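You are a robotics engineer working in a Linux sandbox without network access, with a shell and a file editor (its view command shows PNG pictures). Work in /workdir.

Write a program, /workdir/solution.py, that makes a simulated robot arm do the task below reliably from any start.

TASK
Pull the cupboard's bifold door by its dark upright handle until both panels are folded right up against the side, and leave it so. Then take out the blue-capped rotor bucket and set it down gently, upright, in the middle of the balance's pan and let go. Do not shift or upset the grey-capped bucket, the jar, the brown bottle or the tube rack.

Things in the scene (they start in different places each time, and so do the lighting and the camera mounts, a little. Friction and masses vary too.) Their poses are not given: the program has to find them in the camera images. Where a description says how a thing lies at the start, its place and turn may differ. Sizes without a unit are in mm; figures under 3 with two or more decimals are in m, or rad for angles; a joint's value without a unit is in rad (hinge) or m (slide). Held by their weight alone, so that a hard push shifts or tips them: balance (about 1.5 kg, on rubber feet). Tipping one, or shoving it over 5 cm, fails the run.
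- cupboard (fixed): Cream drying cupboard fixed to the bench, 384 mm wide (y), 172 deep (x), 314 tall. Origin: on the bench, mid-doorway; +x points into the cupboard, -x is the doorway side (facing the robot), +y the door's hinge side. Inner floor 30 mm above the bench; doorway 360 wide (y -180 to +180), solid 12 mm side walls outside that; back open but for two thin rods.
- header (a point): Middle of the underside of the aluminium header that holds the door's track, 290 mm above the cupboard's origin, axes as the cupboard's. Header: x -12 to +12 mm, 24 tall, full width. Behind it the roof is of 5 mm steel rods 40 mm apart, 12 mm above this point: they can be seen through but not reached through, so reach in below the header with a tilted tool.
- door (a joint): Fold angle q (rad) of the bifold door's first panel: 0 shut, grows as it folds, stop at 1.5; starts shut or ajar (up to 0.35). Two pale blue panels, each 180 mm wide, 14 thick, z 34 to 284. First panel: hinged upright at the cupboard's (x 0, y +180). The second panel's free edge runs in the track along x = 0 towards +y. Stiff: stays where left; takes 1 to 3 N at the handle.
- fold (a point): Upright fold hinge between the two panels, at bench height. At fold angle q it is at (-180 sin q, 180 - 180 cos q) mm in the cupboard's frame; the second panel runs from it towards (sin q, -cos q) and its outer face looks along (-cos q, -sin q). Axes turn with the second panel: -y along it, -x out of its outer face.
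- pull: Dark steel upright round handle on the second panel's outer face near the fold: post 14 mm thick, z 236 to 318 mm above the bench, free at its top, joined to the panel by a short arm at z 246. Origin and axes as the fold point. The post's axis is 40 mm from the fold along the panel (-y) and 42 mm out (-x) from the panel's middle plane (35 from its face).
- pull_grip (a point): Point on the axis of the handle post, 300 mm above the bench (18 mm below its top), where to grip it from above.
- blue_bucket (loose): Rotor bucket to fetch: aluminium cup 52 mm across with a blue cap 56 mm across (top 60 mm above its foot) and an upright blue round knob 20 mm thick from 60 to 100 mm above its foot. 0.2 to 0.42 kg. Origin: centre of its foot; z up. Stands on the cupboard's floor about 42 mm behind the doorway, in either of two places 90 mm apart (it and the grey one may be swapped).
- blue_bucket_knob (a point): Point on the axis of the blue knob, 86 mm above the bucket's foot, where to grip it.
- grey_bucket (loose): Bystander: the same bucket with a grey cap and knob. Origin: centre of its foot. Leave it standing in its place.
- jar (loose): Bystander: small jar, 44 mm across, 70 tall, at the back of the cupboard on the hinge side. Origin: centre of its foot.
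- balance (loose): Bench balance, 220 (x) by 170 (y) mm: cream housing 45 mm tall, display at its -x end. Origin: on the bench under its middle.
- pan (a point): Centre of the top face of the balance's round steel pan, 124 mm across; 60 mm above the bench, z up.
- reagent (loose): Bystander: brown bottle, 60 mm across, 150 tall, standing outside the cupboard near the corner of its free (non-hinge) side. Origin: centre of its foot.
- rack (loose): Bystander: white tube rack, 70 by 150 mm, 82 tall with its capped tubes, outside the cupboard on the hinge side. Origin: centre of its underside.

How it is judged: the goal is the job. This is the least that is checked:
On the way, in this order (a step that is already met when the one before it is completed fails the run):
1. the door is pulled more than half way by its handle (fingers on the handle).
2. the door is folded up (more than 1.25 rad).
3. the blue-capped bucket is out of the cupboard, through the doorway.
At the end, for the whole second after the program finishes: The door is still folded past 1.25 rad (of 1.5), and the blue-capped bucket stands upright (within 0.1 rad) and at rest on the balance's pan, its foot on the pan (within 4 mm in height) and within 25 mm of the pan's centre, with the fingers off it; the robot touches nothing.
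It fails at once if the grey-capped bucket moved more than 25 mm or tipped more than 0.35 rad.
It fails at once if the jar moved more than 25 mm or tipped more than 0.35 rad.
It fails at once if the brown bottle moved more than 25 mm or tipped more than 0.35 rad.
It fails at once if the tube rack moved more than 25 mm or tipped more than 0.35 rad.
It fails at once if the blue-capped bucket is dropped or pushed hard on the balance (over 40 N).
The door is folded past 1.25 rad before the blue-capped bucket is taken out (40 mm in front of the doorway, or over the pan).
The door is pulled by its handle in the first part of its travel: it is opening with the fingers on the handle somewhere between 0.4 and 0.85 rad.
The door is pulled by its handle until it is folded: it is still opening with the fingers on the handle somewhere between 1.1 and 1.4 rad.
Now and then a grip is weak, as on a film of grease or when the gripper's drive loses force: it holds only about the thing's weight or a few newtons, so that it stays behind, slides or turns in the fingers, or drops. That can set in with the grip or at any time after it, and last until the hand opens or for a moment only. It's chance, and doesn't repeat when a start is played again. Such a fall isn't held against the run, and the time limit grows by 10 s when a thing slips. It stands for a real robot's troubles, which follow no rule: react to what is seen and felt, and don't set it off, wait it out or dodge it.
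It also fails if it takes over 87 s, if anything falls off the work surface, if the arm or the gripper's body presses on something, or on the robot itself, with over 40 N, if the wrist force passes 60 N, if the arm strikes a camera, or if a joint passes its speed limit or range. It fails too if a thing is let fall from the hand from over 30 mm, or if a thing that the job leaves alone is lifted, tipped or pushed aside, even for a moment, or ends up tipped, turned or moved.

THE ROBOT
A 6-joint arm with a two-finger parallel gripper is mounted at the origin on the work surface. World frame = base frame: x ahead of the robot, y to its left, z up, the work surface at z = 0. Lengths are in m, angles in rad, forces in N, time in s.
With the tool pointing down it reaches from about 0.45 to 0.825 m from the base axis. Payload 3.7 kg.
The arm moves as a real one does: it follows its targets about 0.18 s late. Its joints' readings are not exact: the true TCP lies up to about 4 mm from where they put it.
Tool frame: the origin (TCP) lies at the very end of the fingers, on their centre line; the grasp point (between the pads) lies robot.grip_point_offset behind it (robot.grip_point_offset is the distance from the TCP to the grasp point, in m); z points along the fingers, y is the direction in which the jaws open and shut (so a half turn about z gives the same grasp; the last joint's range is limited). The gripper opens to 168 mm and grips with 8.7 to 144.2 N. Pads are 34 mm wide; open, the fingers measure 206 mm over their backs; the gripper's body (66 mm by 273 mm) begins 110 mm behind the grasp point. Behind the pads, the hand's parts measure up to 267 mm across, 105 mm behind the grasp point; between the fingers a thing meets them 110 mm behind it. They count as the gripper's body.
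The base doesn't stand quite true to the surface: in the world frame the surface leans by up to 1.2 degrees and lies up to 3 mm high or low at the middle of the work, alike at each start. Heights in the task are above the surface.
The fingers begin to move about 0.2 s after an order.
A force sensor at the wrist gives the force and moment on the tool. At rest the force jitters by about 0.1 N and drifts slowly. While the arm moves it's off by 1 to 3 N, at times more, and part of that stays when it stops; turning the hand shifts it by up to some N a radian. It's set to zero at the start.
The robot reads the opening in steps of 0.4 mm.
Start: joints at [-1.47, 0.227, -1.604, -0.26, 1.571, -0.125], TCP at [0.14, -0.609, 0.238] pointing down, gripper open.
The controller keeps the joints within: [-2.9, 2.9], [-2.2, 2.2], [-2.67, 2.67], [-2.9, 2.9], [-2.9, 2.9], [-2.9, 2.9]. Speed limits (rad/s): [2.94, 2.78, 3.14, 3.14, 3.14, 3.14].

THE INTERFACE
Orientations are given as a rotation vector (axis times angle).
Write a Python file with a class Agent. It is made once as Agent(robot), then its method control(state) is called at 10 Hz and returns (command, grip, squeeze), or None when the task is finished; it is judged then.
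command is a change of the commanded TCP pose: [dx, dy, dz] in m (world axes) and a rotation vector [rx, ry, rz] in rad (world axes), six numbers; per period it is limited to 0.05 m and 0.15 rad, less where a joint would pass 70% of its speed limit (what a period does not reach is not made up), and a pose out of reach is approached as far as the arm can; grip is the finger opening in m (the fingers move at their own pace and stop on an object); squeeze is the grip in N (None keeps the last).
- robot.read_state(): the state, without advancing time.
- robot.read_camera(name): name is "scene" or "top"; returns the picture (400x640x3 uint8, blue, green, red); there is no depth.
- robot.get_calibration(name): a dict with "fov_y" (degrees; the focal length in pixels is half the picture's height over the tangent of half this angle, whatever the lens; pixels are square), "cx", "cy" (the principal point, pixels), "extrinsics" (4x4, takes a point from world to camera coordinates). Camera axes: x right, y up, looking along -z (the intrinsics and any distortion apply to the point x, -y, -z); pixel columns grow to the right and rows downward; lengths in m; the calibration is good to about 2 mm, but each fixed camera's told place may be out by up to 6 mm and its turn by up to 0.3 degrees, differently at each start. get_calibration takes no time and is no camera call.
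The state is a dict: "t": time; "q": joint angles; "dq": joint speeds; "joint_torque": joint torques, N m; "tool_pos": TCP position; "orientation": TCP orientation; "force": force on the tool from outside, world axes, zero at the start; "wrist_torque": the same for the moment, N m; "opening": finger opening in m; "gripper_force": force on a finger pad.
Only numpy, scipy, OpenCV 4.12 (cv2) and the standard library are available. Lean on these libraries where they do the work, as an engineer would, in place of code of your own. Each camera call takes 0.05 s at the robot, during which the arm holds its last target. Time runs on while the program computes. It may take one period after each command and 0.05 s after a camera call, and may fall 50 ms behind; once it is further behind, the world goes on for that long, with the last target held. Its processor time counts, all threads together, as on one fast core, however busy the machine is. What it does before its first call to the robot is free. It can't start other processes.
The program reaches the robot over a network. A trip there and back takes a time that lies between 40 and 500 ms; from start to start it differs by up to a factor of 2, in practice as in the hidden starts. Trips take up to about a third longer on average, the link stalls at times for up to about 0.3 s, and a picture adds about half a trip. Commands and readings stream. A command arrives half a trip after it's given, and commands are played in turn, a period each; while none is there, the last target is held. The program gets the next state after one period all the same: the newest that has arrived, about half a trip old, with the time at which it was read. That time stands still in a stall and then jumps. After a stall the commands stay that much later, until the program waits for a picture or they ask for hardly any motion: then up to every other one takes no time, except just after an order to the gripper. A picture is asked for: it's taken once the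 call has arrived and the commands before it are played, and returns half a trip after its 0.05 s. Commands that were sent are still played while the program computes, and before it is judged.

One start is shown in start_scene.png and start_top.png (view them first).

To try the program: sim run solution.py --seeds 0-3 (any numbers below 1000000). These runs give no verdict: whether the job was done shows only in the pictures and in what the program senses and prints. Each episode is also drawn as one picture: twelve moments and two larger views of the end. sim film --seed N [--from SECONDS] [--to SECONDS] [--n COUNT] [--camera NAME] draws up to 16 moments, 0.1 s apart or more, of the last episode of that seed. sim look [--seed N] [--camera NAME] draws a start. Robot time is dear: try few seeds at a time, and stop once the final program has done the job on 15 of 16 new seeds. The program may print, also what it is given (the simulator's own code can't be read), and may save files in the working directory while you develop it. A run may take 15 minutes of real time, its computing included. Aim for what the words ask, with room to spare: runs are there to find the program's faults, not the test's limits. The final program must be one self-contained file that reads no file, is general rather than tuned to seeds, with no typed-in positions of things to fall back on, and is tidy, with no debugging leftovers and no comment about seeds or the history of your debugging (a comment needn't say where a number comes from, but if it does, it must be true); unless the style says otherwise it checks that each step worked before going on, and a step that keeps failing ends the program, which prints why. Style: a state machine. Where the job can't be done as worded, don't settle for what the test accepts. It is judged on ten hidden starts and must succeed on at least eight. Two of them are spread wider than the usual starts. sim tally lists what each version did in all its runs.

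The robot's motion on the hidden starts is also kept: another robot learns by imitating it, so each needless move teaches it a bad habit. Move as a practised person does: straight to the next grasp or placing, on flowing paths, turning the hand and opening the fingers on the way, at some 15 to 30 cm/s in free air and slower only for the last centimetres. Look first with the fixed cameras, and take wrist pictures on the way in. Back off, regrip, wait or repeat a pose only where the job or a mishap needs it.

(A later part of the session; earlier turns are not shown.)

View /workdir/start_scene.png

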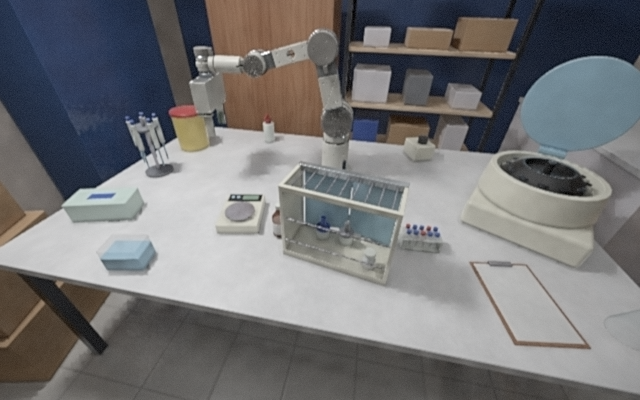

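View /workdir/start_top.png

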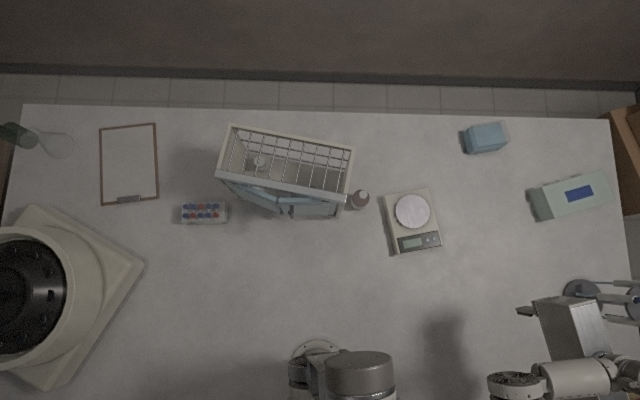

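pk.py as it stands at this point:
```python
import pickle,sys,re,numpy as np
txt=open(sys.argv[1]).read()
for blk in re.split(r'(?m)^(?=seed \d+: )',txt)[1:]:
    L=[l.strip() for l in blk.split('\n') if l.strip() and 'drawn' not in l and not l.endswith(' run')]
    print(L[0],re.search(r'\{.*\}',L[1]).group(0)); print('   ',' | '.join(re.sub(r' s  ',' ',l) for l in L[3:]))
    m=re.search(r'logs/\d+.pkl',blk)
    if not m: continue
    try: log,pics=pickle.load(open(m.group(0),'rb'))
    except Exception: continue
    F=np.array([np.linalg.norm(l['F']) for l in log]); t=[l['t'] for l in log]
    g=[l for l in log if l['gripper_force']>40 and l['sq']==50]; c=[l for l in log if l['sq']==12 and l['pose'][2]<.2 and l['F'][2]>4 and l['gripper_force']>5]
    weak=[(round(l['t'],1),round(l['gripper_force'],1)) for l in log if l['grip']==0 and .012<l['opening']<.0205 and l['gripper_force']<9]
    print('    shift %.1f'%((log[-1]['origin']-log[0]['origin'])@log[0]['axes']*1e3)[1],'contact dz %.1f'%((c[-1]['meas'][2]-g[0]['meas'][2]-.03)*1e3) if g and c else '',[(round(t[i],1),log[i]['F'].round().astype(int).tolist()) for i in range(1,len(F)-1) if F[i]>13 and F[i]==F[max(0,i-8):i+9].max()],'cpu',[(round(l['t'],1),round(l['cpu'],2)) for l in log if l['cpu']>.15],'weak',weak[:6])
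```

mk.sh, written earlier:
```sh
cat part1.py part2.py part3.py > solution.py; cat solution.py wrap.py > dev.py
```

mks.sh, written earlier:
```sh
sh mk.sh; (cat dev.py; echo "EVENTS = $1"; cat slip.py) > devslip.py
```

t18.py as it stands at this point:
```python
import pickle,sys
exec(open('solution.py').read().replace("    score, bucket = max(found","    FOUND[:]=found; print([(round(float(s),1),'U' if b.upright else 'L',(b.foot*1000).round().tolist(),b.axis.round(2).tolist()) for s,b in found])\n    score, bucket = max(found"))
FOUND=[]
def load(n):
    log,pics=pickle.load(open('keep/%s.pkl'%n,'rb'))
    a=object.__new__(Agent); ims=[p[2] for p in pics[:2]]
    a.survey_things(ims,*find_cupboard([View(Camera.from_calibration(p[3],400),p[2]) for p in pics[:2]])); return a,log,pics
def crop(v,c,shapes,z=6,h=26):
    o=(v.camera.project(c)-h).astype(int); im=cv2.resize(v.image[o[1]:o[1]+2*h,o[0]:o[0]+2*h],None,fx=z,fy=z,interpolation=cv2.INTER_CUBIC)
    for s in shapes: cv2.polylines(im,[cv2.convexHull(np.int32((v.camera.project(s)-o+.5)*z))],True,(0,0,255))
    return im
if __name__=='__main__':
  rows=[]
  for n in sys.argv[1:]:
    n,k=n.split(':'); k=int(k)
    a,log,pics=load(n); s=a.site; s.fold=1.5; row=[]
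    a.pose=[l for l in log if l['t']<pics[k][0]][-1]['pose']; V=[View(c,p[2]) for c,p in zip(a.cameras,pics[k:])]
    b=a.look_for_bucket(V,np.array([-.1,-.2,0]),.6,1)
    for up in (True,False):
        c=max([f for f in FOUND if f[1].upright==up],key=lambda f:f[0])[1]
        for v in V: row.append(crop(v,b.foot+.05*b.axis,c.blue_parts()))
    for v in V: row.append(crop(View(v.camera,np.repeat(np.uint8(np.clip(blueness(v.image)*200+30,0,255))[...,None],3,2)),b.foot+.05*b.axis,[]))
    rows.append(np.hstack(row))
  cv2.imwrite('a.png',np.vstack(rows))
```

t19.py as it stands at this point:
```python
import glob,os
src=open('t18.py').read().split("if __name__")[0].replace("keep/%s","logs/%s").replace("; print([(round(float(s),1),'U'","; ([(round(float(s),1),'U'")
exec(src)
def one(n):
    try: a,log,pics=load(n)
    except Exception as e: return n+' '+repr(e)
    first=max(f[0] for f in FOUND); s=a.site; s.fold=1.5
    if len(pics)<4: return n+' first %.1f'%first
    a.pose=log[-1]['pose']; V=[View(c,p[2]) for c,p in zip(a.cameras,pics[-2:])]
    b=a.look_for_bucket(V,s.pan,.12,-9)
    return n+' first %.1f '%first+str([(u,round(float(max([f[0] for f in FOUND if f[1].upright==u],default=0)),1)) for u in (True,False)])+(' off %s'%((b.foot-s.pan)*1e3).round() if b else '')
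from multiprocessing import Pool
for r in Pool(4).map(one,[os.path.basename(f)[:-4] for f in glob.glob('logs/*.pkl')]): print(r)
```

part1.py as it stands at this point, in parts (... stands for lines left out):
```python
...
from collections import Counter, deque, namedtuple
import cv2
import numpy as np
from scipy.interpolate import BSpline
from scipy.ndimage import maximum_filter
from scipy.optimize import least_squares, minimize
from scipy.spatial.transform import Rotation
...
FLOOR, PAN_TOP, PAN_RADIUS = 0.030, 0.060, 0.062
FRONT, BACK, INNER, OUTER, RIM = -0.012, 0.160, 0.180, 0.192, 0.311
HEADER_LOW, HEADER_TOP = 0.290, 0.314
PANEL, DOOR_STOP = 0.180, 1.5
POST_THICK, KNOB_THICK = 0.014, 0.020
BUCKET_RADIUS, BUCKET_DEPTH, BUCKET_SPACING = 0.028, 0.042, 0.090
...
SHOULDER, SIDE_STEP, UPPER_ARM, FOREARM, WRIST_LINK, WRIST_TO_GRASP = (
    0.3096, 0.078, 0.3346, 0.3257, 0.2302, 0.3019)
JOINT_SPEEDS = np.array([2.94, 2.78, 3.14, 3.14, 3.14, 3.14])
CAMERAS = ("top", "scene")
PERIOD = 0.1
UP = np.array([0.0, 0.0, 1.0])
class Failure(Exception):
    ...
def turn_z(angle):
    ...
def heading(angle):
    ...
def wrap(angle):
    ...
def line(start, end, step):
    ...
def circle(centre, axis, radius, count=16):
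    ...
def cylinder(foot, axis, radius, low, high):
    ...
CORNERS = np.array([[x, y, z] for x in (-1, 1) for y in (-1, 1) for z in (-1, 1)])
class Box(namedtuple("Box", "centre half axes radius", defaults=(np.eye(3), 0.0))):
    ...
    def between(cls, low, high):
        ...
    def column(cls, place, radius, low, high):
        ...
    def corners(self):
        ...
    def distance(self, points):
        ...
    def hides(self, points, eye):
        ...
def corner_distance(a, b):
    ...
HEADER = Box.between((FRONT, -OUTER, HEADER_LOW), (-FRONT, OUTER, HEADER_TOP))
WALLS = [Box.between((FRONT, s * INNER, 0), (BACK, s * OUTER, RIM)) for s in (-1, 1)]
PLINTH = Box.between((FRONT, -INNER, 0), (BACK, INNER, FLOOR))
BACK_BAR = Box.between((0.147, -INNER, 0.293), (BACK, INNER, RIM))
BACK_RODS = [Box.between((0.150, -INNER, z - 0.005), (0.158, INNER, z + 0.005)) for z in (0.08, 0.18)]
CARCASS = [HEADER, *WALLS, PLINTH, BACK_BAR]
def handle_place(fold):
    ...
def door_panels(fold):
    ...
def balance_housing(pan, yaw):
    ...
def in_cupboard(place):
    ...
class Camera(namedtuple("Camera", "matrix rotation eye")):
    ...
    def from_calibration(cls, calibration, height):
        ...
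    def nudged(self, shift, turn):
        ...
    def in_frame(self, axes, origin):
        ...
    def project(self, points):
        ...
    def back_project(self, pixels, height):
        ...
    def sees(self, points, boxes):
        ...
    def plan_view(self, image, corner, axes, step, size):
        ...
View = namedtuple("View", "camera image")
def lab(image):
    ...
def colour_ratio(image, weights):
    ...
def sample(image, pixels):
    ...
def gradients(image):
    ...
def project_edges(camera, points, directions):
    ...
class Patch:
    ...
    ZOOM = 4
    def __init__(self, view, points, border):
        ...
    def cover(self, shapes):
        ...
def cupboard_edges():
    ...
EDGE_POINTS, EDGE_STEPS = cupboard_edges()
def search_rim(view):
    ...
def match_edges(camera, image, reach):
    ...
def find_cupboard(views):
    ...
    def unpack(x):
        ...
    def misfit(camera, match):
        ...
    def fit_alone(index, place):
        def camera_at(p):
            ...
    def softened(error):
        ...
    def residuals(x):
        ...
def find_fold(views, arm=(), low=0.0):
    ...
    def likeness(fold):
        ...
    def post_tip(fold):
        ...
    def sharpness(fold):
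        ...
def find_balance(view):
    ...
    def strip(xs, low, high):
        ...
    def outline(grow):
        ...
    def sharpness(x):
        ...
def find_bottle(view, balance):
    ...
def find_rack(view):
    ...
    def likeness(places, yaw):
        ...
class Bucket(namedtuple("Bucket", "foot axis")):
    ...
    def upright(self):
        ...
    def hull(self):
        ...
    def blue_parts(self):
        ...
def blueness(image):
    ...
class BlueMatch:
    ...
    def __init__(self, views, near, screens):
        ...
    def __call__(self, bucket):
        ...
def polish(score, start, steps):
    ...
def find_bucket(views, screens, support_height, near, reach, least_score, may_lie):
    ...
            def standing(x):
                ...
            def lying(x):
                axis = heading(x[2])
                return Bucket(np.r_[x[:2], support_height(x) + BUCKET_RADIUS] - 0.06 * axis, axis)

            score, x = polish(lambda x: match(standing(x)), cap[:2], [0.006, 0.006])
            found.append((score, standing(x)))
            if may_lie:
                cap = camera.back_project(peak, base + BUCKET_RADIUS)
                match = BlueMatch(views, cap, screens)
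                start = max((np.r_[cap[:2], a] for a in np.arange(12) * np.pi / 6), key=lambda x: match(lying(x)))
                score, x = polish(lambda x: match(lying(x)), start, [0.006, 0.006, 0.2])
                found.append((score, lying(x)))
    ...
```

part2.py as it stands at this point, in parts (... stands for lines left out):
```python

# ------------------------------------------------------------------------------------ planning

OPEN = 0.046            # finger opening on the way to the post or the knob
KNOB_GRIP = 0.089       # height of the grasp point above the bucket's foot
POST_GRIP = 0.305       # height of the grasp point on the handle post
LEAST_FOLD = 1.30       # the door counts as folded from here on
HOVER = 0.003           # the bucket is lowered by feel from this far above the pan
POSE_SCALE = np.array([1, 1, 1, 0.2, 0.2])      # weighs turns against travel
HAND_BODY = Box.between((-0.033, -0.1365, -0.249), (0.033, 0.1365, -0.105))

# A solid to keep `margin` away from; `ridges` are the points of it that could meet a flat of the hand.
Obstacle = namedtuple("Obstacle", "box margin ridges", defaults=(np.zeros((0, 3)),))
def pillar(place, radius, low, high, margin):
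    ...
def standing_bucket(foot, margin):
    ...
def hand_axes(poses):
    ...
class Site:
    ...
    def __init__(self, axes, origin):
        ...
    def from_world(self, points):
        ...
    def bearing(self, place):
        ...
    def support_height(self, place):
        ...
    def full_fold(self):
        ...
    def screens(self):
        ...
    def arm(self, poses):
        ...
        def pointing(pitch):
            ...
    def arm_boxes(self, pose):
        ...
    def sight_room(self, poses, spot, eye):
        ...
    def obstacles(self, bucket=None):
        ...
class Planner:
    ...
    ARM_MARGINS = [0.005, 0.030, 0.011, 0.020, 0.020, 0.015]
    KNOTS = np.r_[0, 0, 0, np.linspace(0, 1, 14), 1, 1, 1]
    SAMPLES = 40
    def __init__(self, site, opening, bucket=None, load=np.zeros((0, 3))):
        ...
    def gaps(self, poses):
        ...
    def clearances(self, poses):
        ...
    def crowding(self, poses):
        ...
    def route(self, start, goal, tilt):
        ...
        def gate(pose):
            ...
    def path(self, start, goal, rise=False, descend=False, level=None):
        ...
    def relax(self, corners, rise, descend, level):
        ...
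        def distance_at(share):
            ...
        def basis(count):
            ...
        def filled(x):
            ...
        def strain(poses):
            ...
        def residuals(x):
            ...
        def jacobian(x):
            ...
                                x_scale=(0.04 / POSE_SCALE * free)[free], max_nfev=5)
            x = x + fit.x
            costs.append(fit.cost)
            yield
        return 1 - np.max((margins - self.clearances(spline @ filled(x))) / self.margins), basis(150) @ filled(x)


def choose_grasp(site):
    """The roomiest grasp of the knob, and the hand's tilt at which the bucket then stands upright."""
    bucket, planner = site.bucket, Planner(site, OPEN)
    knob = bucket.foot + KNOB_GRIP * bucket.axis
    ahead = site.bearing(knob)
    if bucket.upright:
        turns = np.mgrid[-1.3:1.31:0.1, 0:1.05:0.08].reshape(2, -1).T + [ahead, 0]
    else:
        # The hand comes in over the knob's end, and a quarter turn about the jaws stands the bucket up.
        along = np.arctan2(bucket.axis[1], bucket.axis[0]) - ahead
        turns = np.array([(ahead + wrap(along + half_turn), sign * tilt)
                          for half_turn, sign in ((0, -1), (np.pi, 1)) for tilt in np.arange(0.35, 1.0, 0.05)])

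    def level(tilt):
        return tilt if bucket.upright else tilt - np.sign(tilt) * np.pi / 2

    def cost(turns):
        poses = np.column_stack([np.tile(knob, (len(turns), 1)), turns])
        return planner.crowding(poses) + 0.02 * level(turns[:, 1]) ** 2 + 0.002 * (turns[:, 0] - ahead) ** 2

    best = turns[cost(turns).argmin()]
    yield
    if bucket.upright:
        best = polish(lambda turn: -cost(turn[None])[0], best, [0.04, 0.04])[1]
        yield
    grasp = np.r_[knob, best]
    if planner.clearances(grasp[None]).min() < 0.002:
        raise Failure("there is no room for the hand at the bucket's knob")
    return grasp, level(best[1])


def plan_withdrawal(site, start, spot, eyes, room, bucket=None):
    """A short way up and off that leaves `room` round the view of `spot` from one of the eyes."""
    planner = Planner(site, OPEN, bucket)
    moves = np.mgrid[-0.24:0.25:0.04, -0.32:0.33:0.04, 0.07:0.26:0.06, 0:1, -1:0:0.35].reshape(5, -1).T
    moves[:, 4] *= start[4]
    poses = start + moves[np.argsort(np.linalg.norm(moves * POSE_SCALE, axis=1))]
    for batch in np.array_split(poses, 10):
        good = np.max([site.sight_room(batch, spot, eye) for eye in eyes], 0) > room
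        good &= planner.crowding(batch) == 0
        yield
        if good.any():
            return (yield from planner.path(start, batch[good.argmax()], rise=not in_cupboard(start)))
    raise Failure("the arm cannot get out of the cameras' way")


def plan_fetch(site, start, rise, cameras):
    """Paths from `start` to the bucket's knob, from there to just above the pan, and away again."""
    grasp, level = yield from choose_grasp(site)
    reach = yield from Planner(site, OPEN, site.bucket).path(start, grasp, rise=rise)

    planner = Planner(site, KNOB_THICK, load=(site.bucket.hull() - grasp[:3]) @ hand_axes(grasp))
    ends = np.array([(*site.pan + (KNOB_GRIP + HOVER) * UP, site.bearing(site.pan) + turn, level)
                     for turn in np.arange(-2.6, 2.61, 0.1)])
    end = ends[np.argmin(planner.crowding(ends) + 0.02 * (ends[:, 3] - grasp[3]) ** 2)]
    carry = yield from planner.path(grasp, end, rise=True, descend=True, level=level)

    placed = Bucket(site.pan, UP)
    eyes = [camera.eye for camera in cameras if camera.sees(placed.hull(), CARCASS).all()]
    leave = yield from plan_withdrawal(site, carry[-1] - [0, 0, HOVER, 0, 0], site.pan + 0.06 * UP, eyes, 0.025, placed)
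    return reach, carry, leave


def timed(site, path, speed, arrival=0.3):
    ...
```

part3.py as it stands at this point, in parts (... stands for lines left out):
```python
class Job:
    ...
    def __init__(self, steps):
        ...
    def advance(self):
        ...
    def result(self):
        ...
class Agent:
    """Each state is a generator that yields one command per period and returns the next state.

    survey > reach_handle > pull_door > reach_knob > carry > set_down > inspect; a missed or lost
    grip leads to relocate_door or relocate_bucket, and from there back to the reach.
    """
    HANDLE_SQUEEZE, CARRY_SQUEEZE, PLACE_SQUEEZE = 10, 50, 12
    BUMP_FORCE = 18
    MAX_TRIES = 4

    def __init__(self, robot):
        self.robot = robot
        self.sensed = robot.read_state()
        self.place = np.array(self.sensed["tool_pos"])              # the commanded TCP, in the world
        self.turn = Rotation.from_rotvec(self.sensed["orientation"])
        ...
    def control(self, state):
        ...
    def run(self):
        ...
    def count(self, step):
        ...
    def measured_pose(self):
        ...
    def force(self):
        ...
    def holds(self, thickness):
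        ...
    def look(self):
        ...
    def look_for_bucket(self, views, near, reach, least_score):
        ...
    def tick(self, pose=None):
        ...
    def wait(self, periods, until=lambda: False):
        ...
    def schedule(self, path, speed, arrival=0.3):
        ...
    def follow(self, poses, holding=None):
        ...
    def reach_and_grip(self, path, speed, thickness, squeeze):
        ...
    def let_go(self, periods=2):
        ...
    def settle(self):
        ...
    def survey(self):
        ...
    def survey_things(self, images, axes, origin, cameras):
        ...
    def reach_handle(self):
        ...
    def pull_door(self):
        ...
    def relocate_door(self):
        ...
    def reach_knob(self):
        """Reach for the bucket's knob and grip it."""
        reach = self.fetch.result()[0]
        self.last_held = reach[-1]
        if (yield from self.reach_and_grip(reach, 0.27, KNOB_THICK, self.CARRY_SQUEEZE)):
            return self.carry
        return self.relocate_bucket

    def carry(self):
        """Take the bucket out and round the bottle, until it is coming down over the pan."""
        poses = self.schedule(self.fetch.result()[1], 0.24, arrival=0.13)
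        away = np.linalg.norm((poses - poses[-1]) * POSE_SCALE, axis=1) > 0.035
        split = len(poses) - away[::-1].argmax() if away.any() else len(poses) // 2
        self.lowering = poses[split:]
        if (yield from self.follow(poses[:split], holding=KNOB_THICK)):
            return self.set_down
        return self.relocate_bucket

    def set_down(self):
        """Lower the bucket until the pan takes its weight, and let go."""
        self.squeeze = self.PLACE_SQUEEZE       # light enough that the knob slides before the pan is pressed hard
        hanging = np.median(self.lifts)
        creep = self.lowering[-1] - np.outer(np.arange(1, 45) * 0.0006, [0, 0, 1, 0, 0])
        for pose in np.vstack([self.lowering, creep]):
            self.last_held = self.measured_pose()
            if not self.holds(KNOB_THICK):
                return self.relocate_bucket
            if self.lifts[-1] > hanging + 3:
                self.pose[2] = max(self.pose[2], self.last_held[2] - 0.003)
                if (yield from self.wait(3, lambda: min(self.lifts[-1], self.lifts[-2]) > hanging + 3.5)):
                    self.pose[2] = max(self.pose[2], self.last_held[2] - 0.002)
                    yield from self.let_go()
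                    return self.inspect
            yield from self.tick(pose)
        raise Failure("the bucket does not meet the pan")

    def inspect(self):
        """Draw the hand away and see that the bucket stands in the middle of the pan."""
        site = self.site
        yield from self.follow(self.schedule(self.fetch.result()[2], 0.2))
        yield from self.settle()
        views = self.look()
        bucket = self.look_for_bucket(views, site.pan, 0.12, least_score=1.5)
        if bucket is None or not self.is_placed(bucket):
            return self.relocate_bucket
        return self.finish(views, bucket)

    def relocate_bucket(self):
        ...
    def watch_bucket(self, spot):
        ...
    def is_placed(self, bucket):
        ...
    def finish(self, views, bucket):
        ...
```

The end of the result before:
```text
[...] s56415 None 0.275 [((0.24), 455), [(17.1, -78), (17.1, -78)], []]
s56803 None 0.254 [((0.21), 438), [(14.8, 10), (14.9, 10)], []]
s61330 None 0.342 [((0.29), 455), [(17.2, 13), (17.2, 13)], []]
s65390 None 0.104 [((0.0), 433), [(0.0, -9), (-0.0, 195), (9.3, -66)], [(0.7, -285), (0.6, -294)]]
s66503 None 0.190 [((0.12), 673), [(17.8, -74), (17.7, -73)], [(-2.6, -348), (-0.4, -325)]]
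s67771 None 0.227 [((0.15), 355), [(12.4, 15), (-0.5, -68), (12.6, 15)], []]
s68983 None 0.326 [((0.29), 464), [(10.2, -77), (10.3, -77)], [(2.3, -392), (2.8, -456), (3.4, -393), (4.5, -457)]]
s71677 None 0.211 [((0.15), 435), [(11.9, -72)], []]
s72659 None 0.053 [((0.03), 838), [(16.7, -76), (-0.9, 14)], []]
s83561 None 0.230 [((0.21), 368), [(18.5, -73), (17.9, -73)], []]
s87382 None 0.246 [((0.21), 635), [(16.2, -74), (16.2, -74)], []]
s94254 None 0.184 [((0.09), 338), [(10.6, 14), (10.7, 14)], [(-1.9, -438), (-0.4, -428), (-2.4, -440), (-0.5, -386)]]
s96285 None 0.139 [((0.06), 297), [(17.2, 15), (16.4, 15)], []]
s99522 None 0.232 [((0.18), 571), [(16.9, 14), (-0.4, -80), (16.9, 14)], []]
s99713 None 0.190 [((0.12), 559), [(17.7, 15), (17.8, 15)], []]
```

```bash
cd /workdir && for i in 37954 20028 96285 49412 32349 22632 94254 31917 22007 23654 71677; do cp logs/$i.pkl keep/$i.pkl; done; cat > t20.py <<'E'
import sys
src=open('t18.py').read().split("if __name__")[0].replace("; print([(round(float(s),1),'U'","; ([(round(float(s),1),'U'")
exec(src)
cases=[('a',2),('a',6),('b',2),('b',6),('c',2),('d',4)]+[(n,-2) for n in '37954 20028 96285 49412 32349 22632 94254 31917 22007 23654 71677'.split()]
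def mk(clip,sig,feat,power):
    class B:
        def __init__(self, views, near, screens):
            self.patches = []
            for view in views:
                patch = Patch(view, near + CORNERS * 0.045, 4)
                im=np.float32(patch.image)+8
                blue = blueness(patch.image)*(im.mean(2)/np.median(im))**feat
                clear = patch.camera.sees(patch.camera.back_project(patch.pixels, near[2] + 0.005), screens)
                blue -= np.median(blue); peak=max(np.max(blue * clear), 0.1)
                self.patches.append((patch, np.minimum(blue,clip*peak), np.float32(clear), peak))
        def __call__(self, bucket):
            shapes, total = bucket.blue_parts(), 0.0
            for patch, blue, clear, peak in self.patches:
                model = patch.cover(shapes)
                if (patch.camera.eye - bucket.foot) @ bucket.axis < 0:
                    model *= 1 - patch.cover([cylinder(bucket.foot, bucket.axis, 0.026, 0, 0.048)])
                model = cv2.GaussianBlur(model, (0, 0), sig)
                overlap, energy = np.sum(clear * model * blue), np.sum(clear * model * model) + 1e-6
                level = np.clip(overlap / energy, 0.05, 1.2)
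                total += (2 * overlap - level * energy) * level / peak**power
            return total
    return B
VAR=[(1,1.2,0,.5),(.6,1.2,0,.5),(.4,1.2,0,.5),(1,1.2,.5,.5),(1,1.2,1,.5),(.7,1.2,1,.5),(.7,1.2,.5,.5),(1,.8,1,.5),(1,1.2,1,1),(1,1.2,.5,1)]
def one(c):
    n,k=c; a,log,pics=load(n); s=a.site; s.fold=1.5; k%=len(pics)
    a.pose=[l for l in log if l['t']<=pics[k][0]-(.01 if len(n)==1 else 0)][-1]['pose']; V=[View(c,p[2]) for c,p in zip(a.cameras,pics[k:])]
    out=[]; old=BlueMatch
    for v in VAR:
        globals()['BlueMatch']=mk(*v)
        a.look_for_bucket(V,*((np.array([-.1,-.2,0]),.3) if len(n)==1 else (s.pan,.12)),-9)
        u,l=[max([f[0] for f in FOUND if f[1].upright==u],default=0) for u in (True,False)]; out.append('%.2f(%2.0f)'%(l/u,max(u,l)))
    globals()['BlueMatch']=old
    return '%6s '%n+' '.join(out)
from multiprocessing import Pool
print(VAR)
for r in Pool(4).map(one,cases): print(r)
E
OMP_NUM_THREADS=1 python3 t20.py; python3 t18.py 22632:4 49412:6 71677:2 >/dev/null
```

```text
[(1, 1.2, 0, 0.5), (0.6, 1.2, 0, 0.5), (0.4, 1.2, 0, 0.5), (1, 1.2, 0.5, 0.5), (1, 1.2, 1, 0.5), (0.7, 1.2, 1, 0.5), (0.7, 1.2, 0.5, 0.5), (1, 0.8, 1, 0.5), (1, 1.2, 1, 1), (1, 1.2, 0.5, 1)]
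     a 1.29(21) 1.22(14) 1.12( 8) 1.23(15) 1.20(10) 1.16( 8) 1.18(12) 1.19(10) 1.20(21) 1.23(26)
     a 1.34(23) 1.31(19) 1.22(11) 1.25(15) 1.17(11) 1.12( 8) 1.22(13) 1.16(10) 1.20(22) 1.26(26)
     b 1.22(13) 1.18( 8) 1.10( 4) 1.18(10) 1.16( 8) 1.14( 6) 1.16( 8) 1.16( 7) 1.16(16) 1.19(19)
     b 1.23(13) 1.19( 9) 1.11( 5) 1.19(10) 1.17( 8) 1.14( 6) 1.16( 8) 1.16( 7) 1.17(17) 1.19(20)
     c 0.78(45) 0.73(34) 0.68(20) 0.77(33) 0.77(25) 0.72(19) 0.73(28) 0.71(25) 0.75(48) 0.77(52)
     d 0.90(28) 0.84(21) 0.78(11) 0.89(21) 0.87(17) 0.82(13) 0.84(18) 0.83(16) 0.85(31) 0.88(35)
 37954 0.75(39) 0.71(29) 0.68(16) 0.72(33) 0.73(29) 0.69(21) 0.71(27) 0.71(28) 0.72(54) 0.72(56)
 20028 0.78(34) 0.78(30) 0.78(17) 0.75(22) 0.73(14) 0.71(11) 0.74(18) 0.70(14) 0.73(33) 0.74(42)
 96285 0.75(15) 0.76(11) 0.76( 7) 0.78( 9) 0.75( 6) 0.65( 5) 0.72( 8) 0.72( 6) 0.73(15) 0.75(18)
 49412 0.93(12) 0.92( 9) 0.90( 5) 0.93( 7) 0.95( 5) 0.95( 4) 0.93( 6) 0.94( 5) 0.95(11) 0.93(14)
 32349 0.80(28) 0.77(19) 0.76(11) 0.75(23) 0.71(18) 0.69(14) 0.73(18) 0.71(17) 0.73(33) 0.76(38)
 22632 0.98( 9) 0.98( 8) 0.97( 7) 0.98( 7) 0.97( 6) 0.97( 5) 0.97( 7) 0.97( 6) 0.97(14) 0.98(13)
 94254 0.82(22) 0.78(15) 0.76( 8) 0.81(17) 0.80(14) 0.78(11) 0.78(14) 0.79(14) 0.80(27) 0.81(30)
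 31917 0.85(12) 0.85(10) 0.84( 6) 0.84( 9) 0.82( 7) 0.82( 6) 0.84( 8) 0.82( 6) 0.78(14) 0.80(16)
 22007 0.86(13) 0.87(10) 0.86( 6) 0.85(10) 0.83( 7) 0.82( 6) 0.85( 8) 0.83( 7) 0.80(15) 0.82(17)
 23654 0.71( 8) 0.75( 6) 0.77( 3) 0.71( 7) 0.78( 6) 0.77( 5) 0.77( 6) 0.77( 6) 0.70(14) 0.72(15)
 71677 0.94(18) 0.91(13) 0.90( 8) 0.91(12) 0.90( 9) 0.89( 7) 0.90(10) 0.89( 9) 0.91(17) 0.91(21)
```

```bash
cd /workdir && sed -i 's/found.append((score, lying(x)))/found.append((0.92 * score, lying(x)))/' part1.py && sh mks.sh "{19163:[('carry',17,3,.026)], 61330:[('carry',6,3,.026)]}"; sim run devslip.py --seeds 18,21 > o.txt; python3 pk.py o.txt; sim tally | tail -2; cat o.txt | grep -iE "stop|fail|error"
```

```text
seed 18: ran (30.34 s, 2.38 s of it while the program computed) {'wrist_N': 25.18, 'joint_speed': 0.5}
    logs/61330.pkl | 0.0 survey | 0.0 reach_handle | 5.7 pull_door | 7.9 reach_knob | 11.5 carry | EMULATED carry [-0.015 -0.015  0.145  0.268  0.651] | 13.0 relocate_bucket | The bucket is neither in the fingers nor on the pan. | It lies at [-0.086 -0.023  0.028] in the cupboard's frame. | 16.1 reach_knob | 20.7 carry | 24.9 set_down | 26.7 inspect | Done: the door is at 1.50 rad and the bucket 3 mm from the middle of the pan.
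    shift -4.7 contact dz 0.1 [(6.0, [-6, -20, 16]), (26.7, [-3, 4, 20])] cpu [(0.0, 1.2), (15.1, 0.4), (16.1, 2.43), (28.2, 0.34)] weak [(12.8, 0.0)]
seed 21: ran (29.52 s, 1.85 s of it while the program computed) {'wrist_N': 16.45, 'joint_speed': 0.49}
    logs/19163.pkl | 0.0 survey | 0.0 reach_handle | 5.3 pull_door | 7.4 reach_knob | 10.8 carry | EMULATED carry [-0.055 -0.333  0.165 -0.14   0.774] | 13.4 set_down | 13.4 relocate_bucket | The bucket is neither in the fingers nor on the pan. | It lies at [-0.055 -0.328  0.028] in the cupboard's frame. | 16.4 reach_knob | 20.7 carry | 23.9 set_down | 26.4 inspect | Done: the door is at 1.50 rad and the bucket 7 mm from the middle of the pan.
    shift -2.3 contact dz -4.4 [(5.3, [-3, -17, 2]), (26.4, [-4, 3, 16])] cpu [(0.0, 1.26), (15.5, 0.32), (16.4, 1.37), (27.4, 0.33)] weak [(5.3, 8.3), (13.3, 0.0)]
version 12, devslip.py: 2 runs, on seeds 18,21; peak wrist force 25 N, highest fall 35 mm, largest shift of a thing to be left alone 0 mm
The program as it stands hasn't run.
```

```bash
cd /workdir && sim film --seed 21 --from 12.5 --to 28 --n 16 --camera top
```

```text
picture: /workdir/pics/part_0_21.png
```

View /workdir/pics/part_0_21.png

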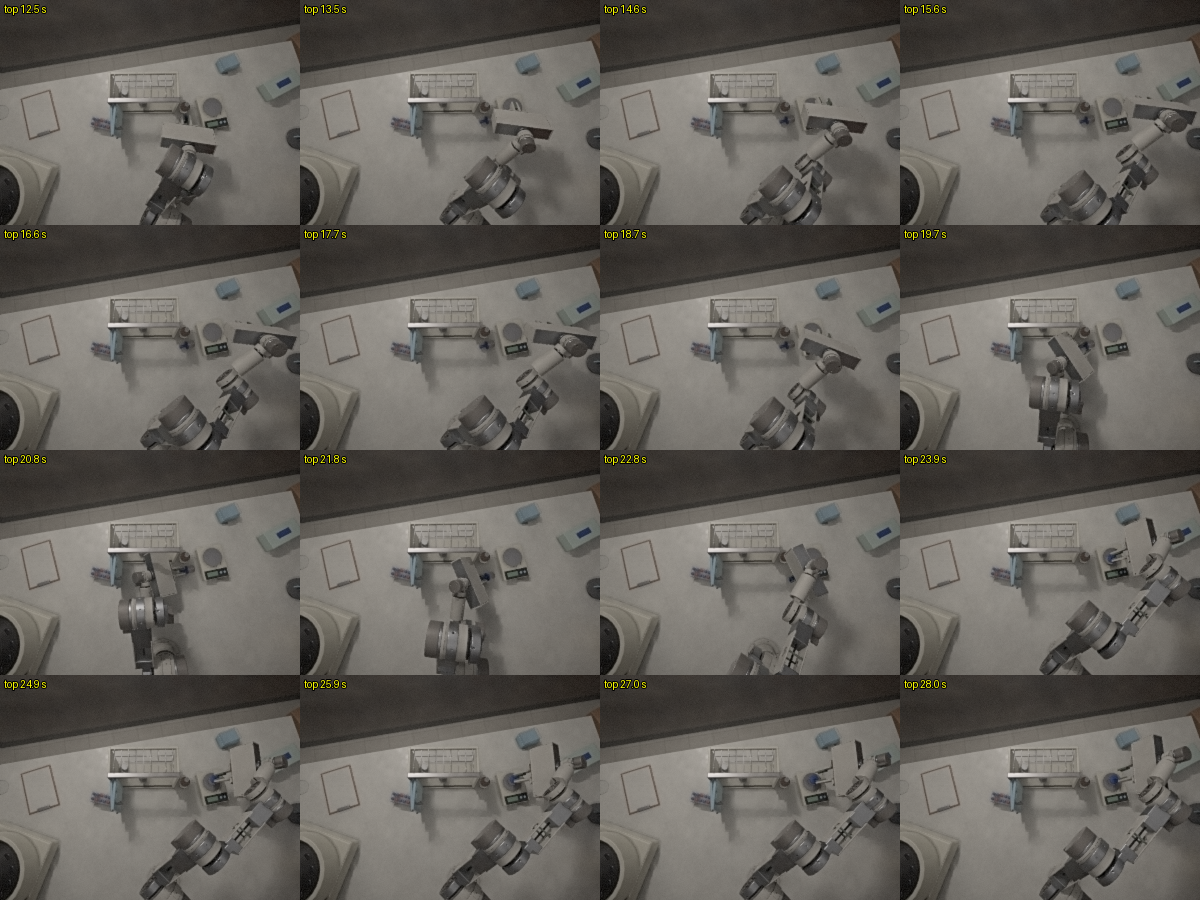

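```bash
cd /workdir && cat > t21.py <<'E'
import sys
exec(open('t9.py').read().split("if __name__")[0])
def one(seed):
    g=np.random.default_rng(seed); s=mk(seed%16); (r,c,l),T=run(plan_fetch(s,np.r_[handle_place(1.5)[:2],POST_GRIP,0,0],True,s.cams))
    P=timed(s,c,.24); i=g.integers(2,len(P)-10); start=P[min(i+6,len(P)-1)]; lying=seed%3>0
    for _ in range(200):
        p=P[i,:3]+g.normal(0,.03,3); h=s.support_height(p); ax=heading(g.uniform(-np.pi,np.pi))
        b=Bucket(np.r_[p[:2],h+.028]-.03*ax,ax) if lying else Bucket(np.r_[p[:2],h],UP)
        pts=np.vstack([b.hull(),b.blue_parts()[1]])
        if min(o.box.distance(pts).min() for o in s.obstacles()[1:])>-.001: break
    else: return None
    s.bucket=b; ang=np.degrees(wrap(np.arctan2(ax[1],ax[0])-s.bearing(p)))
    try:
        w,_=run(plan_withdrawal(s,start,np.r_[P[min(i+3,len(P)-1),:2],.06],[s.cams[0].eye],.08))
        (r,c,l),T=run(plan_fetch(s,w[-1],False,s.cams))
    except Failure as e: return lying,False,'%d foot %s ang %.0f r %.2f %s'%(seed,b.foot,ang,np.hypot(*(s.axes@p+s.origin)[:2]),e)
    return lying,True,sum(T)
from multiprocessing import Pool
R=[r for r in Pool(4).map(one,range(180)) if r]
for ly in (False,True):
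    print(ly,np.mean([r[1] for r in R if r[0]==ly]),np.percentile([r[2] for r in R if r[0]==ly and r[1]],[50,90,100]))
    for r in R:
        if r[0]==ly and not r[1]: print('  ',r[2])
E
OMP_NUM_THREADS=1 python3 t21.py
```

```text
False 0.9666666666666667 [0.74 0.89 1.39]
   30 foot [ 0.09 -0.02  0.03] ang -37 r 0.70 the arm has no clear way to where it must go
   108 foot [ 0.1  -0.01  0.03] ang -38 r 0.77 the arm has no clear way to where it must go
True 0.35 [0.7  1.   1.69]
   2 foot [-0.05 -0.35  0.03] ang 55 r 0.56 there is no room for the hand at the bucket's knob
   8 foot [-0.08 -0.24  0.03] ang 151 r 0.42 there is no room for the hand at the bucket's knob
   10 foot [-0.12 -0.2   0.03] ang -6 r 0.50 there is no room for the hand at the bucket's knob
   13 foot [ 0.04 -0.38  0.03] ang 162 r 0.47 there is no room for the hand at the bucket's knob
   14 foot [0.01 0.   0.06] ang -14 r 0.65 there is no room for the hand at the bucket's knob
   22 foot [-0.11 -0.22  0.03] ang -155 r 0.45 there is no room for the hand at the bucket's knob
   23 foot [ 0.02 -0.11  0.06] ang 59 r 0.62 there is no room for the hand at the bucket's knob
   25 foot [-0.12 -0.19  0.03] ang -164 r 0.52 there is no room for the hand at the bucket's knob
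   26 foot [-0.19 -0.25  0.03] ang 140 r 0.42 there is no room for the hand at the bucket's knob
   29 foot [ 0.03 -0.42  0.07] ang -150 r 0.48 there is no room for the hand at the bucket's knob
   31 foot [-0.08 -0.17  0.03] ang 65 r 0.45 there is no room for the hand at the bucket's knob
   32 foot [-0.04 -0.39  0.03] ang 86 r 0.51 there is no room for the hand at the bucket's knob
   34 foot [-0.02 -0.    0.06] ang -7 r 0.59 there is no room for the hand at the bucket's knob
   35 foot [ 0.05 -0.04  0.06] ang -151 r 0.66 there is no room for the hand at the bucket's knob
   37 foot [-0.02 -0.11  0.06] ang -66 r 0.62 there is no room for the hand at the bucket's knob
   38 foot [-0.01  0.03  0.06] ang -54 r 0.63 there is no room for the hand at the bucket's knob
   40 foot [-0.09 -0.14  0.03] ang 72 r 0.42 there is no room for the hand at the bucket's knob
   43 foot [-0.08 -0.16  0.03] ang -72 r 0.45 there is no room for the hand at the bucket's knob
   46 foot [-0.13 -0.16  0.03] ang 18 r 0.52 there is no room for the hand at the bucket's knob
   47 foot [ 0.04 -0.13  0.06] ang 167 r 0.52 there is no room for the hand at the bucket's knob
   49 foot [ 0.04 -0.01  0.06] ang 50 r 0.73 there is no room for the hand at the bucket's knob
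   52 foot [-0.08 -0.37  0.07] ang 41 r 0.63 there is no room for the hand at the bucket's knob
   56 foot [-0.01 -0.02  0.06] ang 23 r 0.52 there is no room for the hand at the bucket's knob
   58 foot [-0.04 -0.17  0.03] ang 176 r 0.51 there is no room for the hand at the bucket's knob
   59 foot [-0.07 -0.25  0.03] ang -135 r 0.43 there is no room for the hand at the bucket's knob
   61 foot [-0.07 -0.13  0.03] ang -124 r 0.37 there is no room for the hand at the bucket's knob
   62 foot [-0.11 -0.17  0.03] ang 82 r 0.52 there is no room for the hand at the bucket's knob
   64 foot [-0.06 -0.25  0.03] ang 132 r 0.44 there is no room for the hand at the bucket's knob
   65 foot [-0.08 -0.02  0.03] ang -68 r 0.60 there is no room for the hand at the bucket's knob
   71 foot [-0.11 -0.35  0.03] ang -164 r 0.53 there is no room for the hand at the bucket's knob
   74 foot [-0.02 -0.08  0.06] ang 27 r 0.57 there is no room for the hand at the bucket's knob
   77 foot [-0.   -0.06  0.06] ang -66 r 0.50 there is no room for the hand at the bucket's knob
   79 foot [-0.01 -0.14  0.06] ang 41 r 0.52 there is no room for the hand at the bucket's knob
   80 foot [ 0.03 -0.39  0.03] ang 105 r 0.56 there is no room for the hand at the bucket's knob
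   86 foot [-0.14 -0.32  0.07] ang -37 r 0.50 there is no room for the hand at the bucket's knob
   88 foot [-0.08 -0.13  0.03] ang 60 r 0.43 there is no room for the hand at the bucket's knob
   94 foot [0.03 0.02 0.06] ang -63 r 0.66 there is no room for the hand at the bucket's knob
   95 foot [-0.   -0.1   0.06] ang 98 r 0.50 there is no room for the hand at the bucket's knob
   98 foot [-0.06 -0.04  0.03] ang -159 r 0.49 there is no room for the hand at the bucket's knob
   101 foot [-0.1  -0.08  0.03] ang -78 r 0.54 there is no room for the hand at the bucket's knob
   103 foot [-0.1  -0.23  0.03] ang 148 r 0.49 there is no room for the hand at the bucket's knob
   104 foot [-0.07 -0.18  0.03] ang 100 r 0.43 the arm has no clear way to where it must go
   106 foot [-0.08 -0.13  0.03] ang -49 r 0.52 there is no room for the hand at the bucket's knob
   107 foot [ 0.05 -0.07  0.06] ang -132 r 0.56 there is no room for the hand at the bucket's knob
   109 foot [-0.05 -0.22  0.03] ang 86 r 0.40 there is no room for the hand at the bucket's knob
   110 foot [-0.06 -0.11  0.03] ang -83 r 0.56 there is no room for the hand at the bucket's knob
   112 foot [ 0.04 -0.08  0.06] ang -164 r 0.53 there is no room for the hand at the bucket's knob
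   113 foot [-0.06 -0.15  0.03] ang -66 r 0.63 there is no room for the hand at the bucket's knob
   116 foot [ 0.01 -0.07  0.06] ang -69 r 0.65 there is no room for the hand at the bucket's knob
   118 foot [-0.08 -0.14  0.03] ang 58 r 0.53 there is no room for the hand at the bucket's knob
   121 foot [-0.11 -0.07  0.03] ang 34 r 0.56 there is no room for the hand at the bucket's knob
   122 foot [-0.14 -0.34  0.09] ang 61 r 0.54 there is no room for the hand at the bucket's knob
   125 foot [-0.11 -0.12  0.03] ang -163 r 0.33 there is no room for the hand at the bucket's knob
   127 foot [-0.13 -0.1   0.03] ang -68 r 0.39 there is no room for the hand at the bucket's knob
   128 foot [-0.09 -0.29  0.03] ang -137 r 0.41 there is no room for the hand at the bucket's knob
   130 foot [-0.01 -0.31  0.03] ang 104 r 0.57 there is no room for the hand at the bucket's knob
   131 foot [-0.08 -0.24  0.03] ang 89 r 0.56 there is no room for the hand at the bucket's knob
   133 foot [ 0.02 -0.17  0.06] ang 102 r 0.64 there is no room for the hand at the bucket's knob
   137 foot [-0.2  -0.19  0.03] ang 5 r 0.50 there is no room for the hand at the bucket's knob
   139 foot [-0.06 -0.14  0.03] ang 151 r 0.44 there is no room for the hand at the bucket's knob
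   140 foot [-0.1  -0.22  0.03] ang 49 r 0.60 there is no room for the hand at the bucket's knob
   142 foot [ 0.01 -0.02  0.06] ang 5 r 0.65 there is no room for the hand at the bucket's knob
   148 foot [-0.03  0.    0.06] ang -50 r 0.63 there is no room for the hand at the bucket's knob
   149 foot [-0.07 -0.12  0.03] ang 65 r 0.57 there is no room for the hand at the bucket's knob
   151 foot [-0.17 -0.32  0.03] ang 23 r 0.52 there is no room for the hand at the bucket's knob
   152 foot [-0.05 -0.2   0.03] ang 145 r 0.44 there is no room for the hand at the bucket's knob
   154 foot [ 0.03 -0.11  0.06] ang 133 r 0.58 there is no room for the hand at the bucket's knob
   155 foot [-0.09 -0.03  0.03] ang -73 r 0.47 there is no room for the hand at the bucket's knob
   157 foot [-0.02 -0.05  0.06] ang -82 r 0.47 there is no room for the hand at the bucket's knob
   158 foot [-0.04 -0.18  0.03] ang 99 r 0.58 there is no room for the hand at the bucket's knob
   160 foot [ 0.01 -0.13  0.06] ang 38 r 0.54 there is no room for the hand at the bucket's knob
   163 foot [-0.07 -0.17  0.03] ang -83 r 0.57 there is no room for the hand at the bucket's knob
   166 foot [-0.12 -0.31  0.07] ang -40 r 0.52 there is no room for the hand at the bucket's knob
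   170 foot [-0.11 -0.24  0.03] ang 83 r 0.50 the arm has no clear way to where it must go
   172 foot [-0.11 -0.03  0.03] ang -14 r 0.57 there is no room for the hand at the bucket's knob
   173 foot [-0.   -0.37  0.03] ang 154 r 0.44 there is no room for the hand at the bucket's knob
   175 foot [-0.05 -0.2   0.03] ang -130 r 0.45 there is no room for the hand at the bucket's knob
   176 foot [ 0.01 -0.12  0.06] ang 104 r 0.51 there is no room for the hand at the bucket's knob
```

```bash
cd /workdir && cat > t22.py <<'E'
import sys
exec(open('t9.py').read().split("if __name__")[0])
def one(seed):
    g=np.random.default_rng(seed); s=mk(seed%16); (r,c,l),T=run(plan_fetch(s,np.r_[handle_place(1.5)[:2],POST_GRIP,0,0],True,s.cams))
    P=timed(s,c,.24); out=[]
    for rep in range(12):
        i=g.integers(4,len(P)-10)
        for _ in range(200):
            p=P[i,:3]+g.normal(0,.03,3); h=s.support_height(p); ax=heading(g.uniform(-np.pi,np.pi))
            b=Bucket(np.r_[p[:2],h+.028]-.03*ax,ax)
            pts=np.vstack([b.hull(),b.blue_parts()[1]])
            if min(o.box.distance(pts).min() for o in s.obstacles()[1:])>-.001: break
        else: continue
        a=np.arctan2(ax[1],ax[0]); ah=s.bearing(p)
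        def best(pt,op,lo,hi,da=0):
            poses=np.array([(*pt,ah+wrap(a+da-ah+ht),sg*t) for ht,sg in ((0,-1),(np.pi,1)) for t in np.arange(lo,hi,.05)])
            C=Planner(s,op).clearances(poses); k=C.min(1).argmax(); return C[k].min(),C[k].argmin()
        knob=b.foot+KNOB_GRIP*ax
        out.append([h,*best(knob,OPEN,.35,1),*best(knob,OPEN,-1,1.1),*best(b.foot+.035*ax,.08,-1,1.1),*best(b.foot+.05*ax,.125,-1,1.1,np.pi/2)])
    return out
from multiprocessing import Pool
R=np.array(sum(Pool(4).map(one,range(32)),[]))
for nm,m in (('bench',R[:,0]==0),('cup',R[:,0]==FLOOR),('bal',R[:,0]>.04)):
    Q=R[m]; ok=Q[:,1::2]>.002
    print(nm,len(Q),ok.mean(0),np.maximum.accumulate(ok,1).mean(0),Counter(Q[~ok[:,0],2]).most_common(6),Counter(Q[~ok[:,1],4]).most_common(6))
E
OMP_NUM_THREADS=1 python3 t22.py
```

```text
bench 288 [0.41 0.76 0.72 0.7 ] [0.41 0.76 0.86 0.96] [(np.float64(2.0), 42), (np.float64(8.0), 36), (np.float64(14.0), 20), (np.float64(3.0), 19), (np.float64(11.0), 13), (np.float64(9.0), 10)] [(np.float64(1.0), 20), (np.float64(9.0), 15), (np.float64(3.0), 13), (np.float64(8.0), 11), (np.float64(13.0), 4), (np.float64(2.0), 2)]
cup 63 [0.29 0.43 0.14 0.06] [0.29 0.43 0.44 0.51] [(np.float64(2.0), 17), (np.float64(8.0), 8), (np.float64(3.0), 4), (np.float64(12.0), 4), (np.float64(6.0), 3), (np.float64(7.0), 2)] [(np.float64(2.0), 12), (np.float64(3.0), 11), (np.float64(12.0), 4), (np.float64(13.0), 2), (np.float64(7.0), 2), (np.float64(8.0), 2)]
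bal 33 [0.58 0.94 0.58 0.94] [0.58 0.94 1.   1.  ] [(np.float64(14.0), 3), (np.float64(3.0), 3), (np.float64(8.0), 2), (np.float64(16.0), 2), (np.float64(2.0), 2), (np.float64(10.0), 2)] [(np.float64(10.0), 2)]
```

```bash
cd /workdir && python3 - <<'E'
s=open('part2.py').read()
a=s.index("def choose_grasp"); b=s.index("def plan_withdrawal")
s=s[:a]+'''def choose_grasp(site):
    """The roomiest grasp of the knob, and the hand's tilt at which the bucket then stands upright."""
    bucket, planner = site.bucket, Planner(site, OPEN)
    knob = bucket.foot + KNOB_GRIP * bucket.axis
    ahead = site.bearing(knob)
    # Rows of yaw, tilt, and the turn about the jaws that stands the bucket up.
    if bucket.upright:
        turns = np.mgrid[-1.3:1.31:0.1, 0:1.05:0.08, 0:1].reshape(3, -1).T + [ahead, 0, 0]
    else:
        along = np.arctan2(bucket.axis[1], bucket.axis[0]) - ahead
        turns = np.array([(ahead + wrap(along + half_turn), tilt, righting) for tilt in np.arange(-1, 1.01, 0.05)
                          for half_turn, righting in ((0, np.pi / 2), (np.pi, -np.pi / 2))])

    def cost(turns):
        poses = np.column_stack([np.tile(knob, (len(turns), 1)), turns[:, :2]])
        level = np.abs(turns[:, 1] + turns[:, 2])
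        return (planner.crowding(poses) + 0.02 * level ** 2 + 0.4 * (level > MOST_TILT)
                + 0.002 * (turns[:, 0] - ahead) ** 2)

    best = turns[cost(turns).argmin()]
    yield
    if bucket.upright:
        best[:2] = polish(lambda turn: -cost(np.r_[turn, 0][None])[0], best[:2], [0.04, 0.04])[1]
        yield
    grasp = np.r_[knob, best[:2]]
    if planner.clearances(grasp[None]).min() < 0.002:
        raise Failure("there is no room for the hand at the bucket's knob")
    return grasp, best[1] + best[2]


'''+s[b:]
a=s.index("def plan_fetch"); b=s.index("def timed")
s=s[:a]+'''Fetch = namedtuple("Fetch", "reach carry leave")


def plan_fetch(site, start, rise, cameras):
    """Paths from `start` to the bucket's knob, from there to just above the pan, and away again.

    A lying bucket that cannot be stood up from where it lies is carried to the open bench instead,
    and turned so that the next grasp can stand it up; then there is no `leave`.
    """
    grasp, level = yield from choose_grasp(site)
    reach = yield from Planner(site, OPEN, site.bucket).path(start, grasp, rise=rise)
    planner = Planner(site, KNOB_THICK, load=(site.bucket.hull() - grasp[:3]) @ hand_axes(grasp))

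    if abs(level) > MOST_TILT:
        ends = np.mgrid[-0.30:-0.05:0.04, -0.36:0.09:0.04, 0:1, -2.6:2.61:0.26, 0:1].reshape(5, -1).T
        ends += [0, 0, BUCKET_RADIUS + HOVER, 0, grasp[4]]
        regrasps = ends + [0, 0, 0, 0, 0.95 * np.sign(level) - level]
        cost = planner.crowding(ends) + Planner(site, OPEN).crowding(regrasps)
        end = ends[np.argmin(cost + 0.2 * np.linalg.norm((ends - grasp) * POSE_SCALE, axis=1))]
        return Fetch(reach, (yield from planner.path(grasp, end, rise=True, descend=True)), None)

    ends = np.array([(*site.pan + (KNOB_GRIP + HOVER) * UP, site.bearing(site.pan) + turn, level)
                     for turn in np.arange(-2.6, 2.61, 0.1)])
    end = ends[np.argmin(planner.crowding(ends) + 0.02 * (ends[:, 3] - grasp[3]) ** 2)]
    carry = yield from planner.path(grasp, end, rise=True, descend=True, level=level)

    placed = Bucket(site.pan, UP)
    eyes = [camera.eye for camera in cameras if camera.sees(placed.hull(), CARCASS).all()]
    leave = yield from plan_withdrawal(site, carry[-1] - [0, 0, HOVER, 0, 0], site.pan + 0.06 * UP, eyes, 0.025, placed)
    return Fetch(reach, carry, leave)


'''+s[b:]
s=s.replace('''LEAST_FOLD = 1.30 ''','''MOST_TILT = 1.23        # the hand's greatest tilt when it sets the bucket upright
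LEAST_FOLD = 1.30 ''')
open('part2.py','w').write(s)
s=open('part3.py').read()
s=s.replace("result()[0]","result().reach").replace("result()[1]","result().carry").replace("result()[2]","result().leave")
s=s.replace('''                    return self.inspect
''','''                    return self.relocate_bucket if self.fetch.result().leave is None else self.inspect
''').replace("MAX_TRIES = 4","MAX_TRIES = 5")
open('part3.py','w').write(s)
s=open('t21.py').read()
s=s.replace('''        (r,c,l),T=run(plan_fetch(s,w[-1],False,s.cams))
''','''        (r,c,l),T=run(plan_fetch(s,w[-1],False,s.cams))
        if l is None:
            ang+=1000
            ax=turn_z(c[-1,3]-c[0,3])@ax; s.bucket=Bucket(np.r_[c[-1,:2],.028]-KNOB_GRIP*ax,ax)
            w,_=run(plan_withdrawal(s,c[-1],np.r_[c[-1,:2],.06],[s.cams[0].eye],.08))
            (r,c,l),T2=run(plan_fetch(s,w[-1],False,s.cams))
            if l is None: raise Failure('again')
''')
open('t21.py','w').write(s)
E
sh mk.sh;  OMP_NUM_THREADS=1 python3 t21.py
```

```text
False 0.9666666666666667 [0.74 0.95 1.63]
   30 foot [ 0.09 -0.02  0.03] ang -37 r 0.70 the arm has no clear way to where it must go
   108 foot [ 0.1  -0.01  0.03] ang -38 r 0.77 the arm has no clear way to where it must go
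True 0.65 [0.69 1.32 2.41]
   10 foot [-0.12 -0.2   0.03] ang -6 r 0.50 there is no room for the hand at the bucket's knob
   14 foot [0.01 0.   0.06] ang -14 r 0.65 there is no room for the hand at the bucket's knob
   23 foot [ 0.02 -0.11  0.06] ang 59 r 0.62 there is no room for the hand at the bucket's knob
   31 foot [-0.08 -0.17  0.03] ang 65 r 0.45 there is no room for the hand at the bucket's knob
   35 foot [ 0.05 -0.04  0.06] ang -151 r 0.66 there is no room for the hand at the bucket's knob
   37 foot [-0.02 -0.11  0.06] ang -66 r 0.62 there is no room for the hand at the bucket's knob
   38 foot [-0.01  0.03  0.06] ang -54 r 0.63 there is no room for the hand at the bucket's knob
   40 foot [-0.09 -0.14  0.03] ang 72 r 0.42 there is no room for the hand at the bucket's knob
   49 foot [ 0.04 -0.01  0.06] ang 50 r 0.73 there is no room for the hand at the bucket's knob
   56 foot [-0.01 -0.02  0.06] ang 23 r 0.52 there is no room for the hand at the bucket's knob
   59 foot [-0.07 -0.25  0.03] ang -135 r 0.43 there is no room for the hand at the bucket's knob
   65 foot [-0.08 -0.02  0.03] ang -68 r 0.60 there is no room for the hand at the bucket's knob
   71 foot [-0.11 -0.35  0.03] ang -164 r 0.53 there is no room for the hand at the bucket's knob
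   74 foot [-0.02 -0.08  0.06] ang 27 r 0.57 there is no room for the hand at the bucket's knob
   79 foot [-0.01 -0.14  0.06] ang 41 r 0.52 there is no room for the hand at the bucket's knob
   86 foot [-0.14 -0.32  0.07] ang -37 r 0.50 there is no room for the hand at the bucket's knob
   88 foot [-0.08 -0.13  0.03] ang 60 r 0.43 there is no room for the hand at the bucket's knob
   94 foot [0.03 0.02 0.06] ang -63 r 0.66 there is no room for the hand at the bucket's knob
   95 foot [-0.   -0.1   0.06] ang 98 r 0.50 there is no room for the hand at the bucket's knob
   104 foot [-0.07 -0.18  0.03] ang 100 r 0.43 the arm has no clear way to where it must go
   106 foot [-0.08 -0.13  0.03] ang -49 r 0.52 there is no room for the hand at the bucket's knob
   107 foot [ 0.05 -0.07  0.06] ang -132 r 0.56 there is no room for the hand at the bucket's knob
   109 foot [-0.05 -0.22  0.03] ang 86 r 0.40 there is no room for the hand at the bucket's knob
   110 foot [-0.06 -0.11  0.03] ang -83 r 0.56 there is no room for the hand at the bucket's knob
   112 foot [ 0.04 -0.08  0.06] ang -164 r 0.53 there is no room for the hand at the bucket's knob
   113 foot [-0.06 -0.15  0.03] ang -66 r 0.63 there is no room for the hand at the bucket's knob
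   116 foot [ 0.01 -0.07  0.06] ang -69 r 0.65 there is no room for the hand at the bucket's knob
   118 foot [-0.08 -0.14  0.03] ang 58 r 0.53 there is no room for the hand at the bucket's knob
   130 foot [-0.01 -0.31  0.03] ang 104 r 0.57 there is no room for the hand at the bucket's knob
   131 foot [-0.08 -0.24  0.03] ang 89 r 0.56 there is no room for the hand at the bucket's knob
   133 foot [ 0.02 -0.17  0.06] ang 102 r 0.64 there is no room for the hand at the bucket's knob
   140 foot [-0.1  -0.22  0.03] ang 49 r 0.60 there is no room for the hand at the bucket's knob
   142 foot [ 0.01 -0.02  0.06] ang 5 r 0.65 there is no room for the hand at the bucket's knob
   149 foot [-0.07 -0.12  0.03] ang 65 r 0.57 there is no room for the hand at the bucket's knob
   154 foot [ 0.03 -0.11  0.06] ang 133 r 0.58 there is no room for the hand at the bucket's knob
   155 foot [-0.09 -0.03  0.03] ang -73 r 0.47 there is no room for the hand at the bucket's knob
   158 foot [-0.04 -0.18  0.03] ang 99 r 0.58 there is no room for the hand at the bucket's knob
   160 foot [ 0.01 -0.13  0.06] ang 38 r 0.54 there is no room for the hand at the bucket's knob
   163 foot [-0.07 -0.17  0.03] ang -83 r 0.57 there is no room for the hand at the bucket's knob
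   166 foot [-0.12 -0.31  0.07] ang -40 r 0.52 there is no room for the hand at the bucket's knob
   170 foot [-0.11 -0.24  0.03] ang 83 r 0.50 the arm has no clear way to where it must go
   176 foot [ 0.01 -0.12  0.06] ang 104 r 0.51 there is no room for the hand at the bucket's knob
```

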